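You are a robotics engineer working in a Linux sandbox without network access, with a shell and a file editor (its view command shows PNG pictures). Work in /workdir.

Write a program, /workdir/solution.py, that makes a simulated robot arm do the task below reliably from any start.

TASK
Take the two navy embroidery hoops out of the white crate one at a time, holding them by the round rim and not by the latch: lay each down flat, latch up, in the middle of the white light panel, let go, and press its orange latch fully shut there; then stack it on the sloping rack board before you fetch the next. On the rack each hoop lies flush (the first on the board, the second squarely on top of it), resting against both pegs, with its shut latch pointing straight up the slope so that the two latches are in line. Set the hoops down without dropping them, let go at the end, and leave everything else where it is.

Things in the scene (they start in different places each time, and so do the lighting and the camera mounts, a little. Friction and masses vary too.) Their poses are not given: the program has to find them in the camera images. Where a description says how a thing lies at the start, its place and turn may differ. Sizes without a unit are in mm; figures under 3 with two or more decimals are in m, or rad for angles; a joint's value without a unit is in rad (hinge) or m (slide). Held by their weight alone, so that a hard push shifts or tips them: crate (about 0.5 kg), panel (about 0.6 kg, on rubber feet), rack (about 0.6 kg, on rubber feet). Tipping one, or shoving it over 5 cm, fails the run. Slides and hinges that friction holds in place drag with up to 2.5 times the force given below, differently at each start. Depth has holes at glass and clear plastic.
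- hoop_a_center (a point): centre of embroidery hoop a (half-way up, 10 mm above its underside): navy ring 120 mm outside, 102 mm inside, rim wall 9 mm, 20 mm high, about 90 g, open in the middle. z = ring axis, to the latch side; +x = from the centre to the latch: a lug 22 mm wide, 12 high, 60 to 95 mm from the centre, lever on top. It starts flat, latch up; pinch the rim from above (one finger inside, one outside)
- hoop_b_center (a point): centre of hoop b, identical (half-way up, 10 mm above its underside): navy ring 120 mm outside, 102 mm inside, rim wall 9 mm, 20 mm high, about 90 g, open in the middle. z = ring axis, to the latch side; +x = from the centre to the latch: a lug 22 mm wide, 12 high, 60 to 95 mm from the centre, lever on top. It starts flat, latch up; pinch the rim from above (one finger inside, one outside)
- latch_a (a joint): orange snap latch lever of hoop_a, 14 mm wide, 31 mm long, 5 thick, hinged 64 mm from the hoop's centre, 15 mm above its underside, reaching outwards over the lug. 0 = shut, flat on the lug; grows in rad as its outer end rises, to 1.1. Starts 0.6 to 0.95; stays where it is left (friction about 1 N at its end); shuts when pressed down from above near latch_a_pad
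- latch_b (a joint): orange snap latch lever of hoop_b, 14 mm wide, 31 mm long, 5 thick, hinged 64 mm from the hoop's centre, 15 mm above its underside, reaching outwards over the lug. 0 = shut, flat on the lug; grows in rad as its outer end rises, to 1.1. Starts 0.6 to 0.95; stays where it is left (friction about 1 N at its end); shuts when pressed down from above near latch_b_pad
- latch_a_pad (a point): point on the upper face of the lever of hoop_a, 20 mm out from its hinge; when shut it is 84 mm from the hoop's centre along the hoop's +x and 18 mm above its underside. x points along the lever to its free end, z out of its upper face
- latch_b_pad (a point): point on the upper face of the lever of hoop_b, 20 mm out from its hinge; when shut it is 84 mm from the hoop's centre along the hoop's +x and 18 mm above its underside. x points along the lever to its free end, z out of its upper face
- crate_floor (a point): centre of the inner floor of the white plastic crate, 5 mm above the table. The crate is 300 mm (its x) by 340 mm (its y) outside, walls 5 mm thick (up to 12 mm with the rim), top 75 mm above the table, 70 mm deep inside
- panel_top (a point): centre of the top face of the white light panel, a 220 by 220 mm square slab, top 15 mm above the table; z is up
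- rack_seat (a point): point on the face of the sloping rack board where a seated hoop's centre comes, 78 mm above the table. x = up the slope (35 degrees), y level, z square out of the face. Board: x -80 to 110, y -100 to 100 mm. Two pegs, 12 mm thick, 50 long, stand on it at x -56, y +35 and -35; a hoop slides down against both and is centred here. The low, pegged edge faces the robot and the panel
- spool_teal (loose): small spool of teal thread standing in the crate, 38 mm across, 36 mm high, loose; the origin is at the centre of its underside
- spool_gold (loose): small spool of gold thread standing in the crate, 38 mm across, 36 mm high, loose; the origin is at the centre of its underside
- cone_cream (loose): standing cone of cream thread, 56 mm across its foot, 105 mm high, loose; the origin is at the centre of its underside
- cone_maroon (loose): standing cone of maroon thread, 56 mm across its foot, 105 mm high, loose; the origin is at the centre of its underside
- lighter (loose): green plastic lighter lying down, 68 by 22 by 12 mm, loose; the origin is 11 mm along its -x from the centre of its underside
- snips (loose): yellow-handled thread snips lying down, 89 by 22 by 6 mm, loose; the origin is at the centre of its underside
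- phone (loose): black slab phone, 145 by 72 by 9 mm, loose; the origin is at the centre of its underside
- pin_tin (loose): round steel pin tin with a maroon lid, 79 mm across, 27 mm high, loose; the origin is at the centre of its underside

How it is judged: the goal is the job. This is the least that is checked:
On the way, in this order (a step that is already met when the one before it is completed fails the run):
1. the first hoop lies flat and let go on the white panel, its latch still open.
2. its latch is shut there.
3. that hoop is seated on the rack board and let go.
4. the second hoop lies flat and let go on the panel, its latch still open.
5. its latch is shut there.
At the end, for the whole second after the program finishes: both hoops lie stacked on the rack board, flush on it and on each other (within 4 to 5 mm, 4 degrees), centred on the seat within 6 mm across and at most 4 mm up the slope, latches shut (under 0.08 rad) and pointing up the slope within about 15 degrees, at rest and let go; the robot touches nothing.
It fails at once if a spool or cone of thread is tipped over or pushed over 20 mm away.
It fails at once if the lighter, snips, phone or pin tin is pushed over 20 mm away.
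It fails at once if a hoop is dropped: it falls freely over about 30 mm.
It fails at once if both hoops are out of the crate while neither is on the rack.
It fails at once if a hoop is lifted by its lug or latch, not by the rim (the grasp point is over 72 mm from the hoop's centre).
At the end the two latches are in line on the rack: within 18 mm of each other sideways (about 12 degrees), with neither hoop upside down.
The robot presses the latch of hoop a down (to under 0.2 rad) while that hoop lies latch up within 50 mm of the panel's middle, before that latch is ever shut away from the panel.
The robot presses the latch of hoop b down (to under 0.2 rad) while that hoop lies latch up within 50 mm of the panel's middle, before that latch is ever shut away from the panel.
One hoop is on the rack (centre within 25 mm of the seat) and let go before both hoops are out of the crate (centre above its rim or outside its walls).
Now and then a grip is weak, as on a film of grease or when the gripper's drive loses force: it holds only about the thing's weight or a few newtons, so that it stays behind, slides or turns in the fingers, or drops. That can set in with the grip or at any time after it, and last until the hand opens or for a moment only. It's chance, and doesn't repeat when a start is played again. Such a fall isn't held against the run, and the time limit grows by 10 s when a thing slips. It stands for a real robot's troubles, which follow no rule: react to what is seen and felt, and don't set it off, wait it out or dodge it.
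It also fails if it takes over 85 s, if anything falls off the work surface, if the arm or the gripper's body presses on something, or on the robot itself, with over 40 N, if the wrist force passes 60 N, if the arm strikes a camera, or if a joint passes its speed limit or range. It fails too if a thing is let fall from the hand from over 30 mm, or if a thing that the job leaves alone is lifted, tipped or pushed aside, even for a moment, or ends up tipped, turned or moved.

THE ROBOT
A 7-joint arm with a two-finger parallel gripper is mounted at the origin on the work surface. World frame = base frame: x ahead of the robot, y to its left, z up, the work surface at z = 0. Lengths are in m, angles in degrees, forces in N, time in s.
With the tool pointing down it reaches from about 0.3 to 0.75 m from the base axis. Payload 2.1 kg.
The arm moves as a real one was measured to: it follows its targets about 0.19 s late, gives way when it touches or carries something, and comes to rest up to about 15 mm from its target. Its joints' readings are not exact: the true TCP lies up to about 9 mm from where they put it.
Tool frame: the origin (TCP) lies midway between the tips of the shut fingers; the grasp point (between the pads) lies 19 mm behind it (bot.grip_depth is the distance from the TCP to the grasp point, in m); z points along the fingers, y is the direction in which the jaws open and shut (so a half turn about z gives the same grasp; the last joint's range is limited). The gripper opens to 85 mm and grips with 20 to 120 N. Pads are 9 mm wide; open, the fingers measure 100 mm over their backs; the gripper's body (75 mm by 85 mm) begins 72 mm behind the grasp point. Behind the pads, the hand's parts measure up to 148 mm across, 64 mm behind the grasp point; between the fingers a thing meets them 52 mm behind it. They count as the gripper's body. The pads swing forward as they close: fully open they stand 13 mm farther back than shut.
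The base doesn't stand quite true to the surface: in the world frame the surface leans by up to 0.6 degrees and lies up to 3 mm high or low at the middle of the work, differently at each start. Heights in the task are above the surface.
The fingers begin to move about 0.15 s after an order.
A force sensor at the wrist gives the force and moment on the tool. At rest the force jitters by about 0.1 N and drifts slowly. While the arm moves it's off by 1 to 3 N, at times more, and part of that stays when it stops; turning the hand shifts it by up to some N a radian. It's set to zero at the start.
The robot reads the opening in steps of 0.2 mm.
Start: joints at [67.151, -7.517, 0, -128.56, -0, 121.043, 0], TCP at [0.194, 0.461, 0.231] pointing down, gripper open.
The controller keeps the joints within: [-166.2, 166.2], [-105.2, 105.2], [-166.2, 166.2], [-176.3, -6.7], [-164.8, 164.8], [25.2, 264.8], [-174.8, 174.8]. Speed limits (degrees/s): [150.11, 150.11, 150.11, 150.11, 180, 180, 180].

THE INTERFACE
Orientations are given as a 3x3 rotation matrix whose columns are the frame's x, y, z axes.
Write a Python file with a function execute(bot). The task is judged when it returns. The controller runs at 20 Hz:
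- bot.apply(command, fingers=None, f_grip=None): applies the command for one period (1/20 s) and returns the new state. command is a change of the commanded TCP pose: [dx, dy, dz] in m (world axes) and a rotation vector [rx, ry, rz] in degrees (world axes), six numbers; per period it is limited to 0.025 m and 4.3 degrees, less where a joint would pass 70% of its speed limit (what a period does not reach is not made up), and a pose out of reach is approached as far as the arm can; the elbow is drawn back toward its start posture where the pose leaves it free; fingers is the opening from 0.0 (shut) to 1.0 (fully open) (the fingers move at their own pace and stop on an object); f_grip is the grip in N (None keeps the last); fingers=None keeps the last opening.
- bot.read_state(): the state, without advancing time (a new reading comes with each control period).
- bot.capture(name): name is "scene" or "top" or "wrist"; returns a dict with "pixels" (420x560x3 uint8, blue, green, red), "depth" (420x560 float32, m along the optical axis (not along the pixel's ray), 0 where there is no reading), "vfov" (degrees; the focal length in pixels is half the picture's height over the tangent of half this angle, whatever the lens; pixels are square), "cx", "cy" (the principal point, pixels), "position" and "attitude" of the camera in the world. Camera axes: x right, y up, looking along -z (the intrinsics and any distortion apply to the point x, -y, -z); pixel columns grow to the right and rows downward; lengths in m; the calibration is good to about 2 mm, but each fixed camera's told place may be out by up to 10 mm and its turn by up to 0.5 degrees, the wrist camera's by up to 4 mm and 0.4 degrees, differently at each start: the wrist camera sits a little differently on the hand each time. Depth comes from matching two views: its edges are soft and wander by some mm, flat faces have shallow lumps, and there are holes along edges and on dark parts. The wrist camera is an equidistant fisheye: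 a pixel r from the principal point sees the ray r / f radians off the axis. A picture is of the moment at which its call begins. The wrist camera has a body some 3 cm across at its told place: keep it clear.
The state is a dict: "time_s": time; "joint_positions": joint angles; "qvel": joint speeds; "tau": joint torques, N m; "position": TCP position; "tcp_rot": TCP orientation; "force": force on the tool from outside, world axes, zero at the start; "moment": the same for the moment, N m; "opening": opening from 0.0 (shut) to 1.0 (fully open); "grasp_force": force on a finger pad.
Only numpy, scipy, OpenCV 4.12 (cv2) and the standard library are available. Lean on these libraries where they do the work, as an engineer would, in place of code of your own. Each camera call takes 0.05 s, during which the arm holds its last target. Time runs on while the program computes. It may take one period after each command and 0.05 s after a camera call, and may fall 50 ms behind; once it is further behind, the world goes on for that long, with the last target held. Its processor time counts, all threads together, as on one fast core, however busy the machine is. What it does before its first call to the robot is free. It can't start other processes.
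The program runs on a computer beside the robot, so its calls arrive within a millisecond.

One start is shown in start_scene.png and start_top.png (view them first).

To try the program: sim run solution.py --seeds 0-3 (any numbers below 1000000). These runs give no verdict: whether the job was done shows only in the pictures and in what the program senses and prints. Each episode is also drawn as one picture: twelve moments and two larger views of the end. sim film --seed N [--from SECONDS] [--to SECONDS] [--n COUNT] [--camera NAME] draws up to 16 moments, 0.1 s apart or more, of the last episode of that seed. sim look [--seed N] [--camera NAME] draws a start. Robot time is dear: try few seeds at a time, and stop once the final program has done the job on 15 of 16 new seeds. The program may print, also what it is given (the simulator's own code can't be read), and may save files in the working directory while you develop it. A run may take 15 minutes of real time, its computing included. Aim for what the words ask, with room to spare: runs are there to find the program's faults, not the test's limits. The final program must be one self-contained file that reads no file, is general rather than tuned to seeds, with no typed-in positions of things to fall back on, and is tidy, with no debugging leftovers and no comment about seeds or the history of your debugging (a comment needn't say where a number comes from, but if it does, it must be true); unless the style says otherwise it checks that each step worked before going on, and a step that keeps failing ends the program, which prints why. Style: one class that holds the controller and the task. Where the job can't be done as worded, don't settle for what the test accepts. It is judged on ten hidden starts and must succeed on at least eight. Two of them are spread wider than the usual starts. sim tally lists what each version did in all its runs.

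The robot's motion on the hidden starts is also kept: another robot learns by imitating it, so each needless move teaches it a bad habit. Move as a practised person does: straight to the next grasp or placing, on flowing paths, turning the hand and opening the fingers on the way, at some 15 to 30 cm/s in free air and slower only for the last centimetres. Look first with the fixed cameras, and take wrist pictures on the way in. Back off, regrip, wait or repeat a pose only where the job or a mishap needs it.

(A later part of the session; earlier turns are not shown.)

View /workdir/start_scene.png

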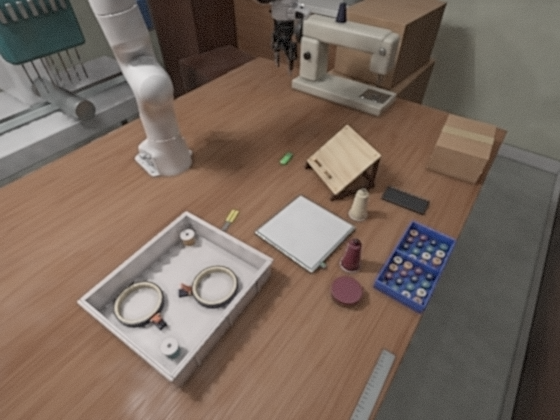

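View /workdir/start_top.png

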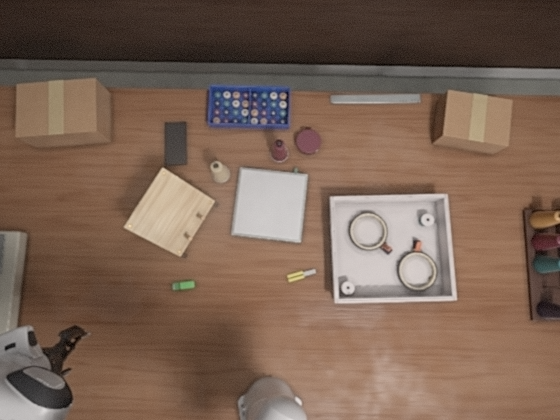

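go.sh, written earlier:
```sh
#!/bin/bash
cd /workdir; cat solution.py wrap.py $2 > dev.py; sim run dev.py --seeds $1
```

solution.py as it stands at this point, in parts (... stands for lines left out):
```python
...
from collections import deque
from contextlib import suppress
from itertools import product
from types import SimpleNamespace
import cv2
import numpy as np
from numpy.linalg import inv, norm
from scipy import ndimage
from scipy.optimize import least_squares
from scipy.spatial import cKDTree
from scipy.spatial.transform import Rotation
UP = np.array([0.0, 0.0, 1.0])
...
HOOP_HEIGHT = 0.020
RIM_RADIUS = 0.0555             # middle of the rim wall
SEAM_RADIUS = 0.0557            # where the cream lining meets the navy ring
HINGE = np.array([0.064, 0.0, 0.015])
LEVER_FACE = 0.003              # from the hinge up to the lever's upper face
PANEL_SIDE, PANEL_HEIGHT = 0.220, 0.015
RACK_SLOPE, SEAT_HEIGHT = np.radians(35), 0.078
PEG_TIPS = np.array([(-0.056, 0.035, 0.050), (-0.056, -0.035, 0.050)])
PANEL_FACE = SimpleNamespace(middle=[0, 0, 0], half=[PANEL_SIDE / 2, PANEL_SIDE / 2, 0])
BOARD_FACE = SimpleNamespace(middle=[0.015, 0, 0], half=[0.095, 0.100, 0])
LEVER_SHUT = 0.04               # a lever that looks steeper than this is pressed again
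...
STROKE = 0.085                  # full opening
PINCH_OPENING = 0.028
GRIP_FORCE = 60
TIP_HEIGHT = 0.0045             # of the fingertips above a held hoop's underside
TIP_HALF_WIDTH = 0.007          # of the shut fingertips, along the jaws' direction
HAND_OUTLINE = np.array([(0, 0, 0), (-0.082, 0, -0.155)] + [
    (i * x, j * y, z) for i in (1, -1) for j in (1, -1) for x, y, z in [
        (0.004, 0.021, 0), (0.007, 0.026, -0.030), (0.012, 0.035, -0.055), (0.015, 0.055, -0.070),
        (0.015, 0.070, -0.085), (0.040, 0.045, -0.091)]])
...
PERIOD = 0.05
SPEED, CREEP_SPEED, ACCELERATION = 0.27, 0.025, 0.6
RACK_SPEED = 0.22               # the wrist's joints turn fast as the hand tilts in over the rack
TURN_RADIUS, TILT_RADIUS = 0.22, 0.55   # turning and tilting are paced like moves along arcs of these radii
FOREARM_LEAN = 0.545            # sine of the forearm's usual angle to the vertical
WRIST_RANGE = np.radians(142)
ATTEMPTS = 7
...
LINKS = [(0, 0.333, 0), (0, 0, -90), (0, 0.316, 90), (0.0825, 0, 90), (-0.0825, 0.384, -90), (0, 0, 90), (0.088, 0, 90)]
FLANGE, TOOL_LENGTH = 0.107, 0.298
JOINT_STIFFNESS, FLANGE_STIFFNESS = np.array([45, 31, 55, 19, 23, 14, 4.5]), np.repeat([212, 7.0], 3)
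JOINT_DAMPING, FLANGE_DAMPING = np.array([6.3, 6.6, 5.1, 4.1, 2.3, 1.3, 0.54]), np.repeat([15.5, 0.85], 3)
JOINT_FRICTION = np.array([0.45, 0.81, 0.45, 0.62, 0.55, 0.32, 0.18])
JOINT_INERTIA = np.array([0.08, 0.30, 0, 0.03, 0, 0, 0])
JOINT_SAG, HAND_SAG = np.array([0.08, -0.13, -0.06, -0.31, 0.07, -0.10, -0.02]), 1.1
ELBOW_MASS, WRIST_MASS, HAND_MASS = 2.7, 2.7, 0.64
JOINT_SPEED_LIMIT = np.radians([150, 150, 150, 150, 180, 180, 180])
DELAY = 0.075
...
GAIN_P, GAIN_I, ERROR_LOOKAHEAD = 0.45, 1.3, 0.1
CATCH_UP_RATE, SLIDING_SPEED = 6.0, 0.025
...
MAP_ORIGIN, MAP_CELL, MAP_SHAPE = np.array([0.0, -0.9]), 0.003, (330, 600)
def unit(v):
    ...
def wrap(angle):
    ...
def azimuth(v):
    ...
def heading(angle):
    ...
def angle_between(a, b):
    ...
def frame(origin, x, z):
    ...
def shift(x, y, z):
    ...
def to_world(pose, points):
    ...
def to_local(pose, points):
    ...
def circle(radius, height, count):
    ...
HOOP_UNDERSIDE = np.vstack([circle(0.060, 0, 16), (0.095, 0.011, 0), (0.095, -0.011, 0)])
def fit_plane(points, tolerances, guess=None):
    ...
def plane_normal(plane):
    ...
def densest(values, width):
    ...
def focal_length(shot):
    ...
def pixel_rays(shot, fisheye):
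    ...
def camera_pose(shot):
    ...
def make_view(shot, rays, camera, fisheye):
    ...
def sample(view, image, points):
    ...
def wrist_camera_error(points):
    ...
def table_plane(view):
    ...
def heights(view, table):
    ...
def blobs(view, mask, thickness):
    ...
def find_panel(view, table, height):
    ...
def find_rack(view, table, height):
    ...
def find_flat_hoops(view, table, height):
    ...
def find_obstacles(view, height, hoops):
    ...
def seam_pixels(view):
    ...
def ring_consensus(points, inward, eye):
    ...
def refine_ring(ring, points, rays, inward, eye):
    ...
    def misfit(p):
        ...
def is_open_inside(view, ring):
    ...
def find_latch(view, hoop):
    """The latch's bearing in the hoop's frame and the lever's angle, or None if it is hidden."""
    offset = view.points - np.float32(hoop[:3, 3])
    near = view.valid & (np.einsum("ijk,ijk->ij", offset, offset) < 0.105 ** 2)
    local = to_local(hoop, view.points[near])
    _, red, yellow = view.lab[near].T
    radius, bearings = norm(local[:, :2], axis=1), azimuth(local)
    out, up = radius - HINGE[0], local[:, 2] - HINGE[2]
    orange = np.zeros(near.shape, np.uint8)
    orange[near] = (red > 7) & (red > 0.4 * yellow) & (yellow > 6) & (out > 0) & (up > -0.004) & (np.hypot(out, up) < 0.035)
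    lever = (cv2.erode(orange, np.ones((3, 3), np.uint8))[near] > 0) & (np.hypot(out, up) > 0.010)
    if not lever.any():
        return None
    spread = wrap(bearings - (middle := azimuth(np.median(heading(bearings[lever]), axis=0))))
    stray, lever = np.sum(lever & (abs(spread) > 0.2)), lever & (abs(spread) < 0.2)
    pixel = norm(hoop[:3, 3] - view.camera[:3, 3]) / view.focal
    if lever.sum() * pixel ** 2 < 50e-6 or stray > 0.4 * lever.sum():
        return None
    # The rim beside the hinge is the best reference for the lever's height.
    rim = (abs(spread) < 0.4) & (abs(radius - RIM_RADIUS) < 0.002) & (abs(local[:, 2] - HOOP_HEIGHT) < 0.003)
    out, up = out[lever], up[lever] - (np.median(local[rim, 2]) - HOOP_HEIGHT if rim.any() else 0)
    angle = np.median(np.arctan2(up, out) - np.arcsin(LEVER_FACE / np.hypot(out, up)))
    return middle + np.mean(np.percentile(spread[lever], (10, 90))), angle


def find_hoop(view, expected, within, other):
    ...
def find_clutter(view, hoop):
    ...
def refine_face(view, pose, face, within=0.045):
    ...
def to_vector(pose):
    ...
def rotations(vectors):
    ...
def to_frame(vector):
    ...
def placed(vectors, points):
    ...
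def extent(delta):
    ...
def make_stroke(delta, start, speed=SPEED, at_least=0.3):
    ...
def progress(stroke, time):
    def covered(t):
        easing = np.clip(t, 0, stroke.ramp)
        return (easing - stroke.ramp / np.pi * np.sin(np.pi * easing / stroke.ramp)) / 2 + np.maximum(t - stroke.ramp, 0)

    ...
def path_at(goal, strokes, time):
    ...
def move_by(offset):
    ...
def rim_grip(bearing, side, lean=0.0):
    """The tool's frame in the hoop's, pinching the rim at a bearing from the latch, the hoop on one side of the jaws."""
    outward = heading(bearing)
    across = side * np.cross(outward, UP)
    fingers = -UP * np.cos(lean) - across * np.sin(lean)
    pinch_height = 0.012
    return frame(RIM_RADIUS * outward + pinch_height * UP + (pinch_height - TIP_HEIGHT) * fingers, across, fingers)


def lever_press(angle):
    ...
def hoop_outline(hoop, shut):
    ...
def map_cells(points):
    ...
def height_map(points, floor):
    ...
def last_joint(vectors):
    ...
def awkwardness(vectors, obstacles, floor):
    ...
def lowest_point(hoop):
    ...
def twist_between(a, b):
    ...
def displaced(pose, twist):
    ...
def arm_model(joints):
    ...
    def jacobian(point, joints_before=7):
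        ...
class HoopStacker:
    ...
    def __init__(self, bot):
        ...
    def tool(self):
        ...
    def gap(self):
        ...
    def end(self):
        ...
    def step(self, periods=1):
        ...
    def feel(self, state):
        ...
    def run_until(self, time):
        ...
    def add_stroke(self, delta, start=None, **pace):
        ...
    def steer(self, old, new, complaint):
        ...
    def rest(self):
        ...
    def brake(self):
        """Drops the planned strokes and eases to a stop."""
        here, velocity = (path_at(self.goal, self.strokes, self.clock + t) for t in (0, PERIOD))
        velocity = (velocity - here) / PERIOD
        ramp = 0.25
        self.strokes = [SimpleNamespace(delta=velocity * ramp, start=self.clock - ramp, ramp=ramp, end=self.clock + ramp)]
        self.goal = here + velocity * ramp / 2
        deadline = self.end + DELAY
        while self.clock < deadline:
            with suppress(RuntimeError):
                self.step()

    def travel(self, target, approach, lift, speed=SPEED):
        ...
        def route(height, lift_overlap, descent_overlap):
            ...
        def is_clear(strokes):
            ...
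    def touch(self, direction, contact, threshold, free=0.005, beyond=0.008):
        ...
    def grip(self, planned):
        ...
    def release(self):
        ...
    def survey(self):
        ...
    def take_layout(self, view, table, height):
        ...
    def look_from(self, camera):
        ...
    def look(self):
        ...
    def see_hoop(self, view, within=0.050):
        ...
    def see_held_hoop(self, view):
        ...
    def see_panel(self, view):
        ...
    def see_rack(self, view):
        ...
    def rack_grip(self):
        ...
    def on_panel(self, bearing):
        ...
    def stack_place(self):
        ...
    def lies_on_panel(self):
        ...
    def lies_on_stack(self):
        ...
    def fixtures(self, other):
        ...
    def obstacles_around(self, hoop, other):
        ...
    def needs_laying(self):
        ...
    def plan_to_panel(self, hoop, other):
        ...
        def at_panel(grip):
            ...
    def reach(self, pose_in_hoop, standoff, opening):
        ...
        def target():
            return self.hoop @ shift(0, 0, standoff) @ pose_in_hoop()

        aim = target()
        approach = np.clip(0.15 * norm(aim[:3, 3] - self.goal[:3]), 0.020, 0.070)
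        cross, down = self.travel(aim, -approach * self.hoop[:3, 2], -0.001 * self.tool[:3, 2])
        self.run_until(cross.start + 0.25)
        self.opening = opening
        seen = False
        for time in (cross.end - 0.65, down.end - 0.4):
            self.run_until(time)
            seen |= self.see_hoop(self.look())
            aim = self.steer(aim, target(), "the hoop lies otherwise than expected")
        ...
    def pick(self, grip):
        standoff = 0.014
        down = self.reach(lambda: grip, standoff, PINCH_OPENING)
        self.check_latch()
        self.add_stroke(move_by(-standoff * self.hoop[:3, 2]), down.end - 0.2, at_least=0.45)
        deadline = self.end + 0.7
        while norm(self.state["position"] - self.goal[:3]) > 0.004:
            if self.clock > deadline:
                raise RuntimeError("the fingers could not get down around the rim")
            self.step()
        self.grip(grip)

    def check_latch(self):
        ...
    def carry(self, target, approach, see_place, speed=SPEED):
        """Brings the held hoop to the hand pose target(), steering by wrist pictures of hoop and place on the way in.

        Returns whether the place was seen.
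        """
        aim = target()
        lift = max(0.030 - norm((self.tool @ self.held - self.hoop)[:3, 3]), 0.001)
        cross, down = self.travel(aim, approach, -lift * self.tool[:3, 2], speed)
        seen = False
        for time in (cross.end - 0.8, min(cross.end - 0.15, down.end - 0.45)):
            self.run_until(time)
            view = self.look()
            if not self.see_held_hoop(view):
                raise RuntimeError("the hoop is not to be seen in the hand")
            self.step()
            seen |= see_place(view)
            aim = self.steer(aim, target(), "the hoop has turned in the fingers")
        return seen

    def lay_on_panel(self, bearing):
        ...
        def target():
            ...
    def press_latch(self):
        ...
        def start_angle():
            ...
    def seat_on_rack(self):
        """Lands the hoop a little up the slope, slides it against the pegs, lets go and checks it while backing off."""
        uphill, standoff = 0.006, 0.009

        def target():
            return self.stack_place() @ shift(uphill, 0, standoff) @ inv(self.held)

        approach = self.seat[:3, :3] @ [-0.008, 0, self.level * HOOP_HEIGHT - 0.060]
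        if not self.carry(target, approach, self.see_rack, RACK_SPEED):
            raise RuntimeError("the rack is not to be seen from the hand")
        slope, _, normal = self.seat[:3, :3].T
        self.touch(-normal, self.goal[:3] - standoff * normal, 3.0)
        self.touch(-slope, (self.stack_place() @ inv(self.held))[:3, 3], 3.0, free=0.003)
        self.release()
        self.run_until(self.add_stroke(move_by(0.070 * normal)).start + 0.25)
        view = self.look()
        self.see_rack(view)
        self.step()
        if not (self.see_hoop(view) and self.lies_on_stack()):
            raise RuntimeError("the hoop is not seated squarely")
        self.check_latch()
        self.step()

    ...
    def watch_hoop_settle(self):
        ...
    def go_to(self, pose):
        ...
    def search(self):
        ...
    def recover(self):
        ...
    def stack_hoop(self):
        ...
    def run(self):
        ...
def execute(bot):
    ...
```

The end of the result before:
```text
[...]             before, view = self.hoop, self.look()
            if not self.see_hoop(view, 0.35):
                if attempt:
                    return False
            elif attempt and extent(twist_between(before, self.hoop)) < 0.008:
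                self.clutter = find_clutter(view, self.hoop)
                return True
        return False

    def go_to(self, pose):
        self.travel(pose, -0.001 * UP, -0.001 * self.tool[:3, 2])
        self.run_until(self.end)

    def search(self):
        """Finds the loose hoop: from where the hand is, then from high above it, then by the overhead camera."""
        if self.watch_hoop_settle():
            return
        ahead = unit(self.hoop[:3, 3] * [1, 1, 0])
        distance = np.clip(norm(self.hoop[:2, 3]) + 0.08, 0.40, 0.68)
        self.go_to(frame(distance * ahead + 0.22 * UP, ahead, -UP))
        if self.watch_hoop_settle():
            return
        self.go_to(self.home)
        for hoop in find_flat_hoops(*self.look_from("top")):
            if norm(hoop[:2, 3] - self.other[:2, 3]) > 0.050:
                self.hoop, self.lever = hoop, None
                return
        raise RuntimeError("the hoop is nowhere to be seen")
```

```bash
cd /workdir && sed -n 1100,1160p solution.py; awk 'length>120{print FILENAME": "FNR": "length}' solution.py; cat go.sh; cat wrap.py; sim tally | tail -30
```

```text
        raise RuntimeError("the hoop is nowhere to be seen")

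    def recover(self):
        """Stops and finds out where the hoop is."""
        self.brake()
        if self.held is not None:
            self.see_held_hoop(self.look())
            return
        if self.gap > 0.0015:
            self.release()
        x, y, z = to_local(self.hoop, self.state["position"])
        if np.hypot(x, y) < 0.100 and -0.010 < z < 0.035:
            self.run_until(self.add_stroke(move_by(-0.040 * self.tool[:3, 2])).end - 0.1)
        self.opening = PINCH_OPENING
        self.search()

    # ------------------------------------------------------------ the job

    def stack_hoop(self):
        """Takes the present hoop from wherever it is to its place on the rack."""
        if self.shut and self.held is None and self.lies_on_stack():
            return
        if self.needs_laying():
            _, grip, bearing = self.plan_to_panel(self.hoop, self.other)
            if self.held is None:
                self.pick(grip)
            self.lay_on_panel(bearing)
        if not self.shut:
            self.press_latch()
        if self.held is None:
            self.pick(self.rack_grip())
        self.seat_on_rack()

    def run(self):
        while self.level < 2:
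            for attempt in range(ATTEMPTS):
                try:
                    if attempt:
                        self.recover()
                    self.stack_hoop()
                    break
                except RuntimeError as mishap:
                    print(f"{self.state['time_s']:.1f} s, hoop {self.level + 1}: {mishap}")
            else:
                self.brake()
                raise RuntimeError(f"hoop {self.level + 1} went wrong {ATTEMPTS} times")
            self.hoop, self.other, self.level = self.other, self.hoop, self.level + 1
            self.shut, self.lever, self.clutter = False, None, np.empty((0, 3))
        self.run_until(self.end + DELAY)


def execute(bot):
    cv2.setNumThreads(1)
    cv2.cvtColor(np.zeros((1, 1, 3), np.uint8), cv2.COLOR_BGR2LAB)      # builds OpenCV's colour tables beforehand
    try:
        HoopStacker(bot).run()
        print("Both hoops are stacked on the rack.")
    except RuntimeError as reason:
        print(f"Stopped: {reason}.")
solution.py: 366: 124
solution.py: 495: 121
solution.py: 511: 121
solution.py: 713: 122
#!/bin/bash
cd /workdir; cat solution.py wrap.py $2 > dev.py; sim run dev.py --seeds $1

# ======== development wrapper
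import pickle as _p, traceback as _tb, hashlib as _h, time as _t
np.set_printoptions(suppress=True,precision=1,linewidth=200)
_exec=execute
def _d(T): return '%s az %.1f tilt %.1f'%(T[:3,3]*1000,np.degrees(azimuth(T[:3,0])),np.degrees(angle_between(T[:3,2],UP*np.sign(T[2,2]))))
class _Bot:
    def __init__(s,b): s.b=b;s.log=[];s.pics=[];s.tag='';s.o=None;s.notes=[];s.st=None
    def read_state(s): s.st=s.b.read_state();return s.st
    def capture(s,n):
        c=s.b.capture(n);s.pics.append(dict(c,name=n,tag=s.tag,t=s.st['time_s'],state=s.st));return c
    def apply(s,c,f=None,g=None):
        f=_fault(s,f)
        s.st=s.b.apply(c,f,g);o=s.o
        s.log.append(dict(s.st,tag=s.tag,ref=o.goal,exp=path_at(o.goal,o.strokes,o.clock-DELAY-PERIOD*B_two(s)),cmd=to_vector(o.command),trim=o.trim,f=f,held=o.held is not None));return s.st
def B_two(s):
    d=s.o.clock-getattr(s,'c',s.o.clock);s.c=s.o.clock;return d>.075
def _fault(s,f): return f
def execute(bot):
    B=_Bot(bot)
    def note(*a): B.notes.append('%5.2f '%B.st['time_s']+' '.join(map(str,a)))
    def hook(name,after=None,tag=False):
        f=getattr(HoopStacker,name)
        def g(self,*a,**k):
            B.o=self
            if tag: B.tag=name;note('>',name)
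            r=f(self,*a,**k)
            if after: after(self,r,a)
            return r
        setattr(HoopStacker,name,g)
    hook('survey',lambda o,r,a:note('seat',_d(o.seat),'skew %.0f'%np.degrees(azimuth(o.seat[:3,0])-azimuth(o.seat[:3,3])),'hoop',_d(o.hoop)))
    for n in('pick','lay_on_panel','seat_on_rack','recover'):hook(n,None,True)
    hook('press_latch',lambda o,r,a:note(' press at',to_local(o.hoop,o.state['position'])*1000),True)
    hook('see_hoop',lambda o,r,a:note(' hoop',r,_d(o.hoop),o.lever and round(o.lever,2)))
    hook('see_held_hoop',lambda o,r,a:note(' held',r,_d(o.held)))
    hook('see_panel',lambda o,r,a:note(' panel',r,_d(o.panel)))
    hook('see_rack',lambda o,r,a:note(' rack',r,_d(o.seat)))
    hook('grip',lambda o,r,a:note(' grip err',_d(inv(a[0])@inv(o.hoop)@o.tool),'gap %.1f'%(o.gap*1e3)))
    hook('touch',lambda o,r,a:note(' touch',r,'short by %.1f'%((a[1]-o.state['position'])@a[0]*1e3), _d(inv(o.stack_place())@o.tool@o.held) if B.tag=='seat_on_rack' else _d(inv(o.panel)@o.tool@o.held) if o.held is not None else ''))
    hook('plan_to_panel',lambda o,r,a:note(' plan cost %.1f grip %.0f bearing %.0f'%(r[0],np.degrees(azimuth(r[1][:3,3])),np.degrees(r[2]))))
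    hook('seat_on_rack',lambda o,r,a:print('%.1f SEATED'%o.state['time_s'],_d(inv(o.stack_place())@o.hoop),'lever',o.lever and round(o.lever,2)))
    try: _exec(B)
    except Exception: print(_tb.format_exc())
    fin={n:bot.capture(n) for n in('wrist','scene','top')}
    h=_h.md5(np.asarray(fin['top']['position']).tobytes()).hexdigest()[:6]
    print('id',h)
    import glob,os
    for f in glob.glob(f'/workdir/runs/{h}_*'): os.remove(f)
    open(f'/workdir/runs/{h}.txt','w').write('\n'.join(B.notes)+'\n')
    _p.dump((B.log,fin),open(f'/workdir/runs/{h}.pkl','wb'))
    for k in range(0,len(B.pics),12): _p.dump(B.pics[k:k+12],open(f'/workdir/runs/{h}_{k//12}.pics','wb'))
version 1, grab.py: 16 runs, on seeds 0-15; peak wrist force 0 N, highest fall 0 mm, largest shift of a thing to be left alone 0 mm
version 2, ex1.py: 1 runs, on seeds 0; peak wrist force 8 N, highest fall 0 mm, largest shift of a thing to be left alone 0 mm
version 3, dev.py: 1 runs, on seeds 0; peak wrist force 27 N, highest fall 2 mm, largest shift of a thing to be left alone 0 mm
version 4, dev.py: 5 runs, on seeds 0-4; peak wrist force 13 N, highest fall 3 mm, largest shift of a thing to be left alone 0 mm
version 5, dev.py: 8 runs, on seeds 5-12; peak wrist force 13 N, highest fall 0 mm, largest shift of a thing to be left alone 0 mm
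version 6, dev.py: 8 runs, on seeds 20-27; peak wrist force 24 N, highest fall 39 mm, largest shift of a thing to be left alone 0 mm
version 7, dev.py: 6 runs, on seeds 30-35; peak wrist force 42 N, highest fall 25 mm, largest shift of a thing to be left alone 2 mm
version 8, dev.py: 2 runs, on seeds 30-31; peak wrist force 10 N, highest fall 20 mm, largest shift of a thing to be left alone 0 mm
version 9, dev.py: 5 runs, on seeds 36-40; peak wrist force 15 N, highest fall 55 mm, largest shift of a thing to be left alone 3 mm
The program as it stands hasn't run.
```

```bash
cd /workdir && cp solution.py solution_before_tidy.py && python3 - <<'E'
import re
s=open('solution.py').read()
def rep(a,b,n=1):
    global s
    assert s.count(a)==n,(a,s.count(a))
    s=s.replace(a,b)
s=re.sub(r'\bSTROKE\b','FULL_OPENING',s)
rep("FULL_OPENING = 0.085                  # full opening\nPINCH_OPENING = 0.028\n","FULL_OPENING, PINCH_OPENING = 0.085, 0.028\n")
rep("""    orange[near] = (red > 7) & (red > 0.4 * yellow) & (yellow > 6) & (out > 0) & (up > -0.004) & (np.hypot(out, up) < 0.035)
""","""    within_reach = (out > 0) & (up > -0.004) & (np.hypot(out, up) < 0.035)
    orange[near] = (red > 7) & (red > 0.4 * yellow) & (yellow > 6) & within_reach
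""")
rep("""        return (easing - stroke.ramp / np.pi * np.sin(np.pi * easing / stroke.ramp)) / 2 + np.maximum(t - stroke.ramp, 0)
""","""        eased = (easing - stroke.ramp / np.pi * np.sin(np.pi * easing / stroke.ramp)) / 2
        return eased + np.maximum(t - stroke.ramp, 0)
""")
rep('''"""The tool's frame in the hoop's, pinching the rim at a bearing from the latch, the hoop on one side of the jaws."""''',
    '''"""The tool's frame in the hoop's when it pinches the rim at a bearing from the latch, either way round."""''')
rep("""        self.strokes = [SimpleNamespace(delta=velocity * ramp, start=self.clock - ramp, ramp=ramp, end=self.clock + ramp)]
        self.goal = here + velocity * ramp / 2
""","""        coast = SimpleNamespace(delta=velocity * ramp, start=self.clock - ramp, ramp=ramp, end=self.clock + ramp)
        self.strokes, self.goal = [coast], here + coast.delta / 2
""")
rep("""                raise RuntimeError("the hoop is not to be seen in the hand")
            self.step()
""","""                raise RuntimeError("the hoop is not to be seen in the hand")
            self.step()     # keeps the arm moving between the two fits
""")
rep("""        self.see_rack(view)
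        self.step()
""","""        self.see_rack(view)
        self.step()         # keeps the arm moving between the two fits
""")
rep("""            seen |= self.see_hoop(self.look())
""","""            seen |= self.see_hoop(self.look())
""")
rep("""        self.check_latch()
        self.step()

""","""        self.check_latch()
        self.step()         # and before the next plan is worked out

""") if False else None
open('solution.py','w').write(s)
E
awk 'length>120{print FILENAME": "FNR": "length}' solution.py; python3 -m pyflakes solution.py 2>/dev/null; python3 -c "import ast;ast.parse(open('/workdir/solution.py').read())"; sim run solution.py --seeds 100-103
```

```text
seed 100: ran (30.06 s, 0.21 s of it while the program computed)
  peaks (forces smoothed over 0.04 s; joint_speed as a share of its limit): {'wrist_N': 10.15, 'joint_speed': 0.5}
  printed:
    24.3 s, hoop 2: the grip went weak
    Both hoops are stacked on the rack.
seed 101: ran (36.18 s, 0.23 s of it while the program computed)
  peaks (forces smoothed over 0.04 s; joint_speed as a share of its limit): {'wrist_N': 9.32, 'joint_speed': 0.48}
  printed:
    4.8 s, hoop 1: the grip went weak
    22.2 s, hoop 2: the grip went weak
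    Both hoops are stacked on the rack.
seed 102: ran (29.41 s, 0.11 s of it while the program computed)
  peaks (forces smoothed over 0.04 s; joint_speed as a share of its limit): {'wrist_N': 10.44, 'joint_speed': 0.53}
  printed:
    23.8 s, hoop 2: the grip went weak
    Both hoops are stacked on the rack.
seed 103: ran (31.62 s, 0.12 s of it while the program computed)
  peaks (forces smoothed over 0.04 s; joint_speed as a share of its limit): {'wrist_N': 15.06, 'joint_speed': 0.57}
  printed:
    5.0 s, hoop 1: the grip went weak
    19.9 s, hoop 2: the grip went weak
    Both hoops are stacked on the rack.
seed 100 drawn, picture: /workdir/pics/film_56_100.png
seed 101 drawn, picture: /workdir/pics/film_56_101.png
seed 102 drawn, picture: /workdir/pics/film_56_102.png
seed 103 drawn, picture: /workdir/pics/film_56_103.png
4 run
```

View /workdir/pics/film_56_101.png

```bash
cd /workdir && cat audit.py plot.py; ls -t runs/*.txt | head; sim tally | tail -3
```

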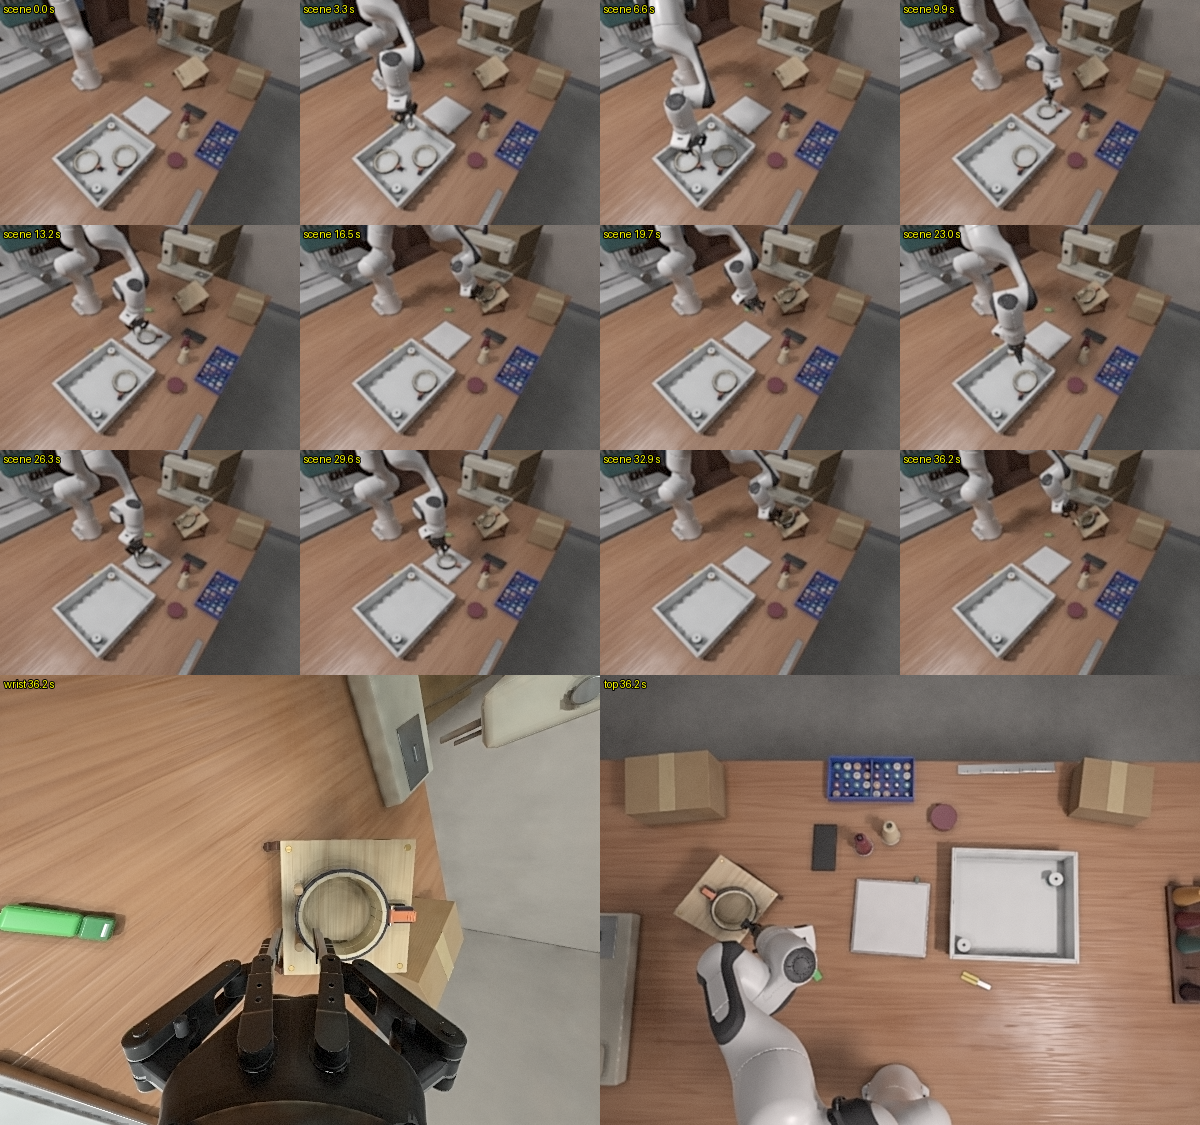

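```text
import sys,pickle,numpy as np,re
from scipy import ndimage as ni
for h in sys.argv[1:]:
    L,_=pickle.load(open(f'runs/{h}.pkl','rb'));txt=open(f'runs/{h}.txt').read().split('\n')
    t=np.array([l['time_s'] for l in L]);F=np.array([l['force'] for l in L]);P=np.array([l['position'] for l in L]);X=np.array([l['exp'][:3] for l in L])
    ev=[(float(x.split()[0]),x) for x in txt if ' touch ' in x or 'grip err' in x]
    free=np.ones(len(t),bool)
    for e,x in ev: free&=~((t>e-(.9 if x.rstrip().split()[-2]=='by' else .35 if 'touch' in x else .1))&(t<e+.35))
    d=np.linalg.norm(F-ni.median_filter(F,(21,1)),axis=1);e=np.linalg.norm(P-X,axis=1)*1e3
    v=np.r_[0,np.linalg.norm(np.diff(P,axis=0),axis=1)/np.diff(t)]
    g=np.array([[float(y) for y in re.search(r'\[(.*?)\]',x).group(1).split()] for _,x in ev if 'grip err' in x])
    pr=np.array([[float(y) for y in re.search(r'\[(.*?)\]',x).group(1).split()] for x in txt if 'press at' in x])
    Q=np.array([l['joint_positions'] for l in L])
    print(h,'knocks',[(round(a,1),round(b,1)) for a,b in zip(t[free&(d>4.5)].tolist(),d[free&(d>4.5)].tolist())],'err max %.1f@%.1f rms %.1f vmax %.2f'%(e[free].max(),t[free][e[free].argmax()],np.sqrt((e[free]**2).mean()),v.max()),'grip',abs(g).max(0),'press y',abs(pr[:,1]).max() if len(pr) else '','q5 %.0f q7 %.0f'%(abs(Q[:,4]).max(),abs(Q[:,6]).max()),'miss',sum(' False' in x for x in txt))
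import sys,pickle,cv2,numpy as np
from solution import to_vector,frame
log,_=pickle.load(open(f'runs/{sys.argv[1]}.pkl','rb'))
t0,t1=(float(sys.argv[2]),float(sys.argv[3])) if len(sys.argv)>2 else (0,99)
L=[l for l in log if t0<=l['time_s']<=t1];t=np.array([l['time_s'] for l in L])
g=lambda k:np.array([l[k] for l in L])
V=np.array([to_vector(frame(l['position'],l['tcp_rot'][:,0],l['tcp_rot'][:,2])) for l in L])
F=g('force');F=F-np.array([np.median(F[max(0,i-25):i+1],0) for i in range(len(F))])*0
rows=[('z mm (exp, meas)',np.c_[g('exp')[:,2],V[:,2]]*1e3,(0,200),50),('meas-exp mm',(V-g('exp'))[:,:3]*1e3,(-15,15),5),('trim mm',g('trim')[:,:3]*1e3,(-25,25),5),('meas-exp deg',np.degrees(V-g('exp'))[:,3:],(-3,3),1),('force',F,(-25,25),5),('speed cm/s, gap mm, grip/2',np.c_[np.r_[0,np.linalg.norm(np.diff(V[:,:3],axis=0),axis=1)/np.diff(t)]*100,g('opening')*85,g('grasp_force')/2],(0,40),10)]
W,H=1900,230;ims=[]
for n,Y,(lo,hi),st in rows:
    im=np.full((H,W,3),255,np.uint8);X=lambda x:(x-t[0])/(t[-1]-t[0])*(W-1);Yp=lambda y:(hi-y)/(hi-lo)*(H-1)
    for y in np.arange(lo,hi+.1,st): cv2.line(im,(0,int(Yp(y))),(W,int(Yp(y))),(120,)*3 if y==0 else (220,)*3);cv2.putText(im,'%g'%y,(0,int(Yp(y))),0,.4,(0,0,0))
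    for x in range(int(t[0]),int(t[-1])+1): cv2.line(im,(int(X(x)),0),(int(X(x)),H),(220,)*3);cv2.putText(im,str(x),(int(X(x)),H-3),0,.4,(0,0,0))
    for j in range(Y.shape[1]): cv2.polylines(im,[np.c_[X(t),Yp(Y[:,j])].astype(np.int32)],False,[(0,0,255),(0,160,0),(255,0,0)][j],1,cv2.LINE_AA)
    cv2.putText(im,n,(40,14),0,.5,(0,0,0));im[-1]=0;ims.append(im)
cv2.imwrite('p.png',np.vstack(ims))
runs/ec0d16.txt
runs/d7e620.txt
runs/ec811b.txt
runs/4cf3f0.txt
runs/8d3a4c.txt
runs/b13c18.txt
runs/4ca138.txt
runs/4ed48e.txt
runs/4c0299.txt
runs/be89ea.txt
version 8, dev.py: 2 runs, on seeds 30-31; peak wrist force 10 N, highest fall 20 mm, largest shift of a thing to be left alone 0 mm
version 9, dev.py: 5 runs, on seeds 36-40; peak wrist force 15 N, highest fall 55 mm, largest shift of a thing to be left alone 3 mm
version 10, solution.py as it stands: 4 runs, on seeds 100-103; peak wrist force 15 N, highest fall 4 mm, largest shift of a thing to be left alone 0 mm
```

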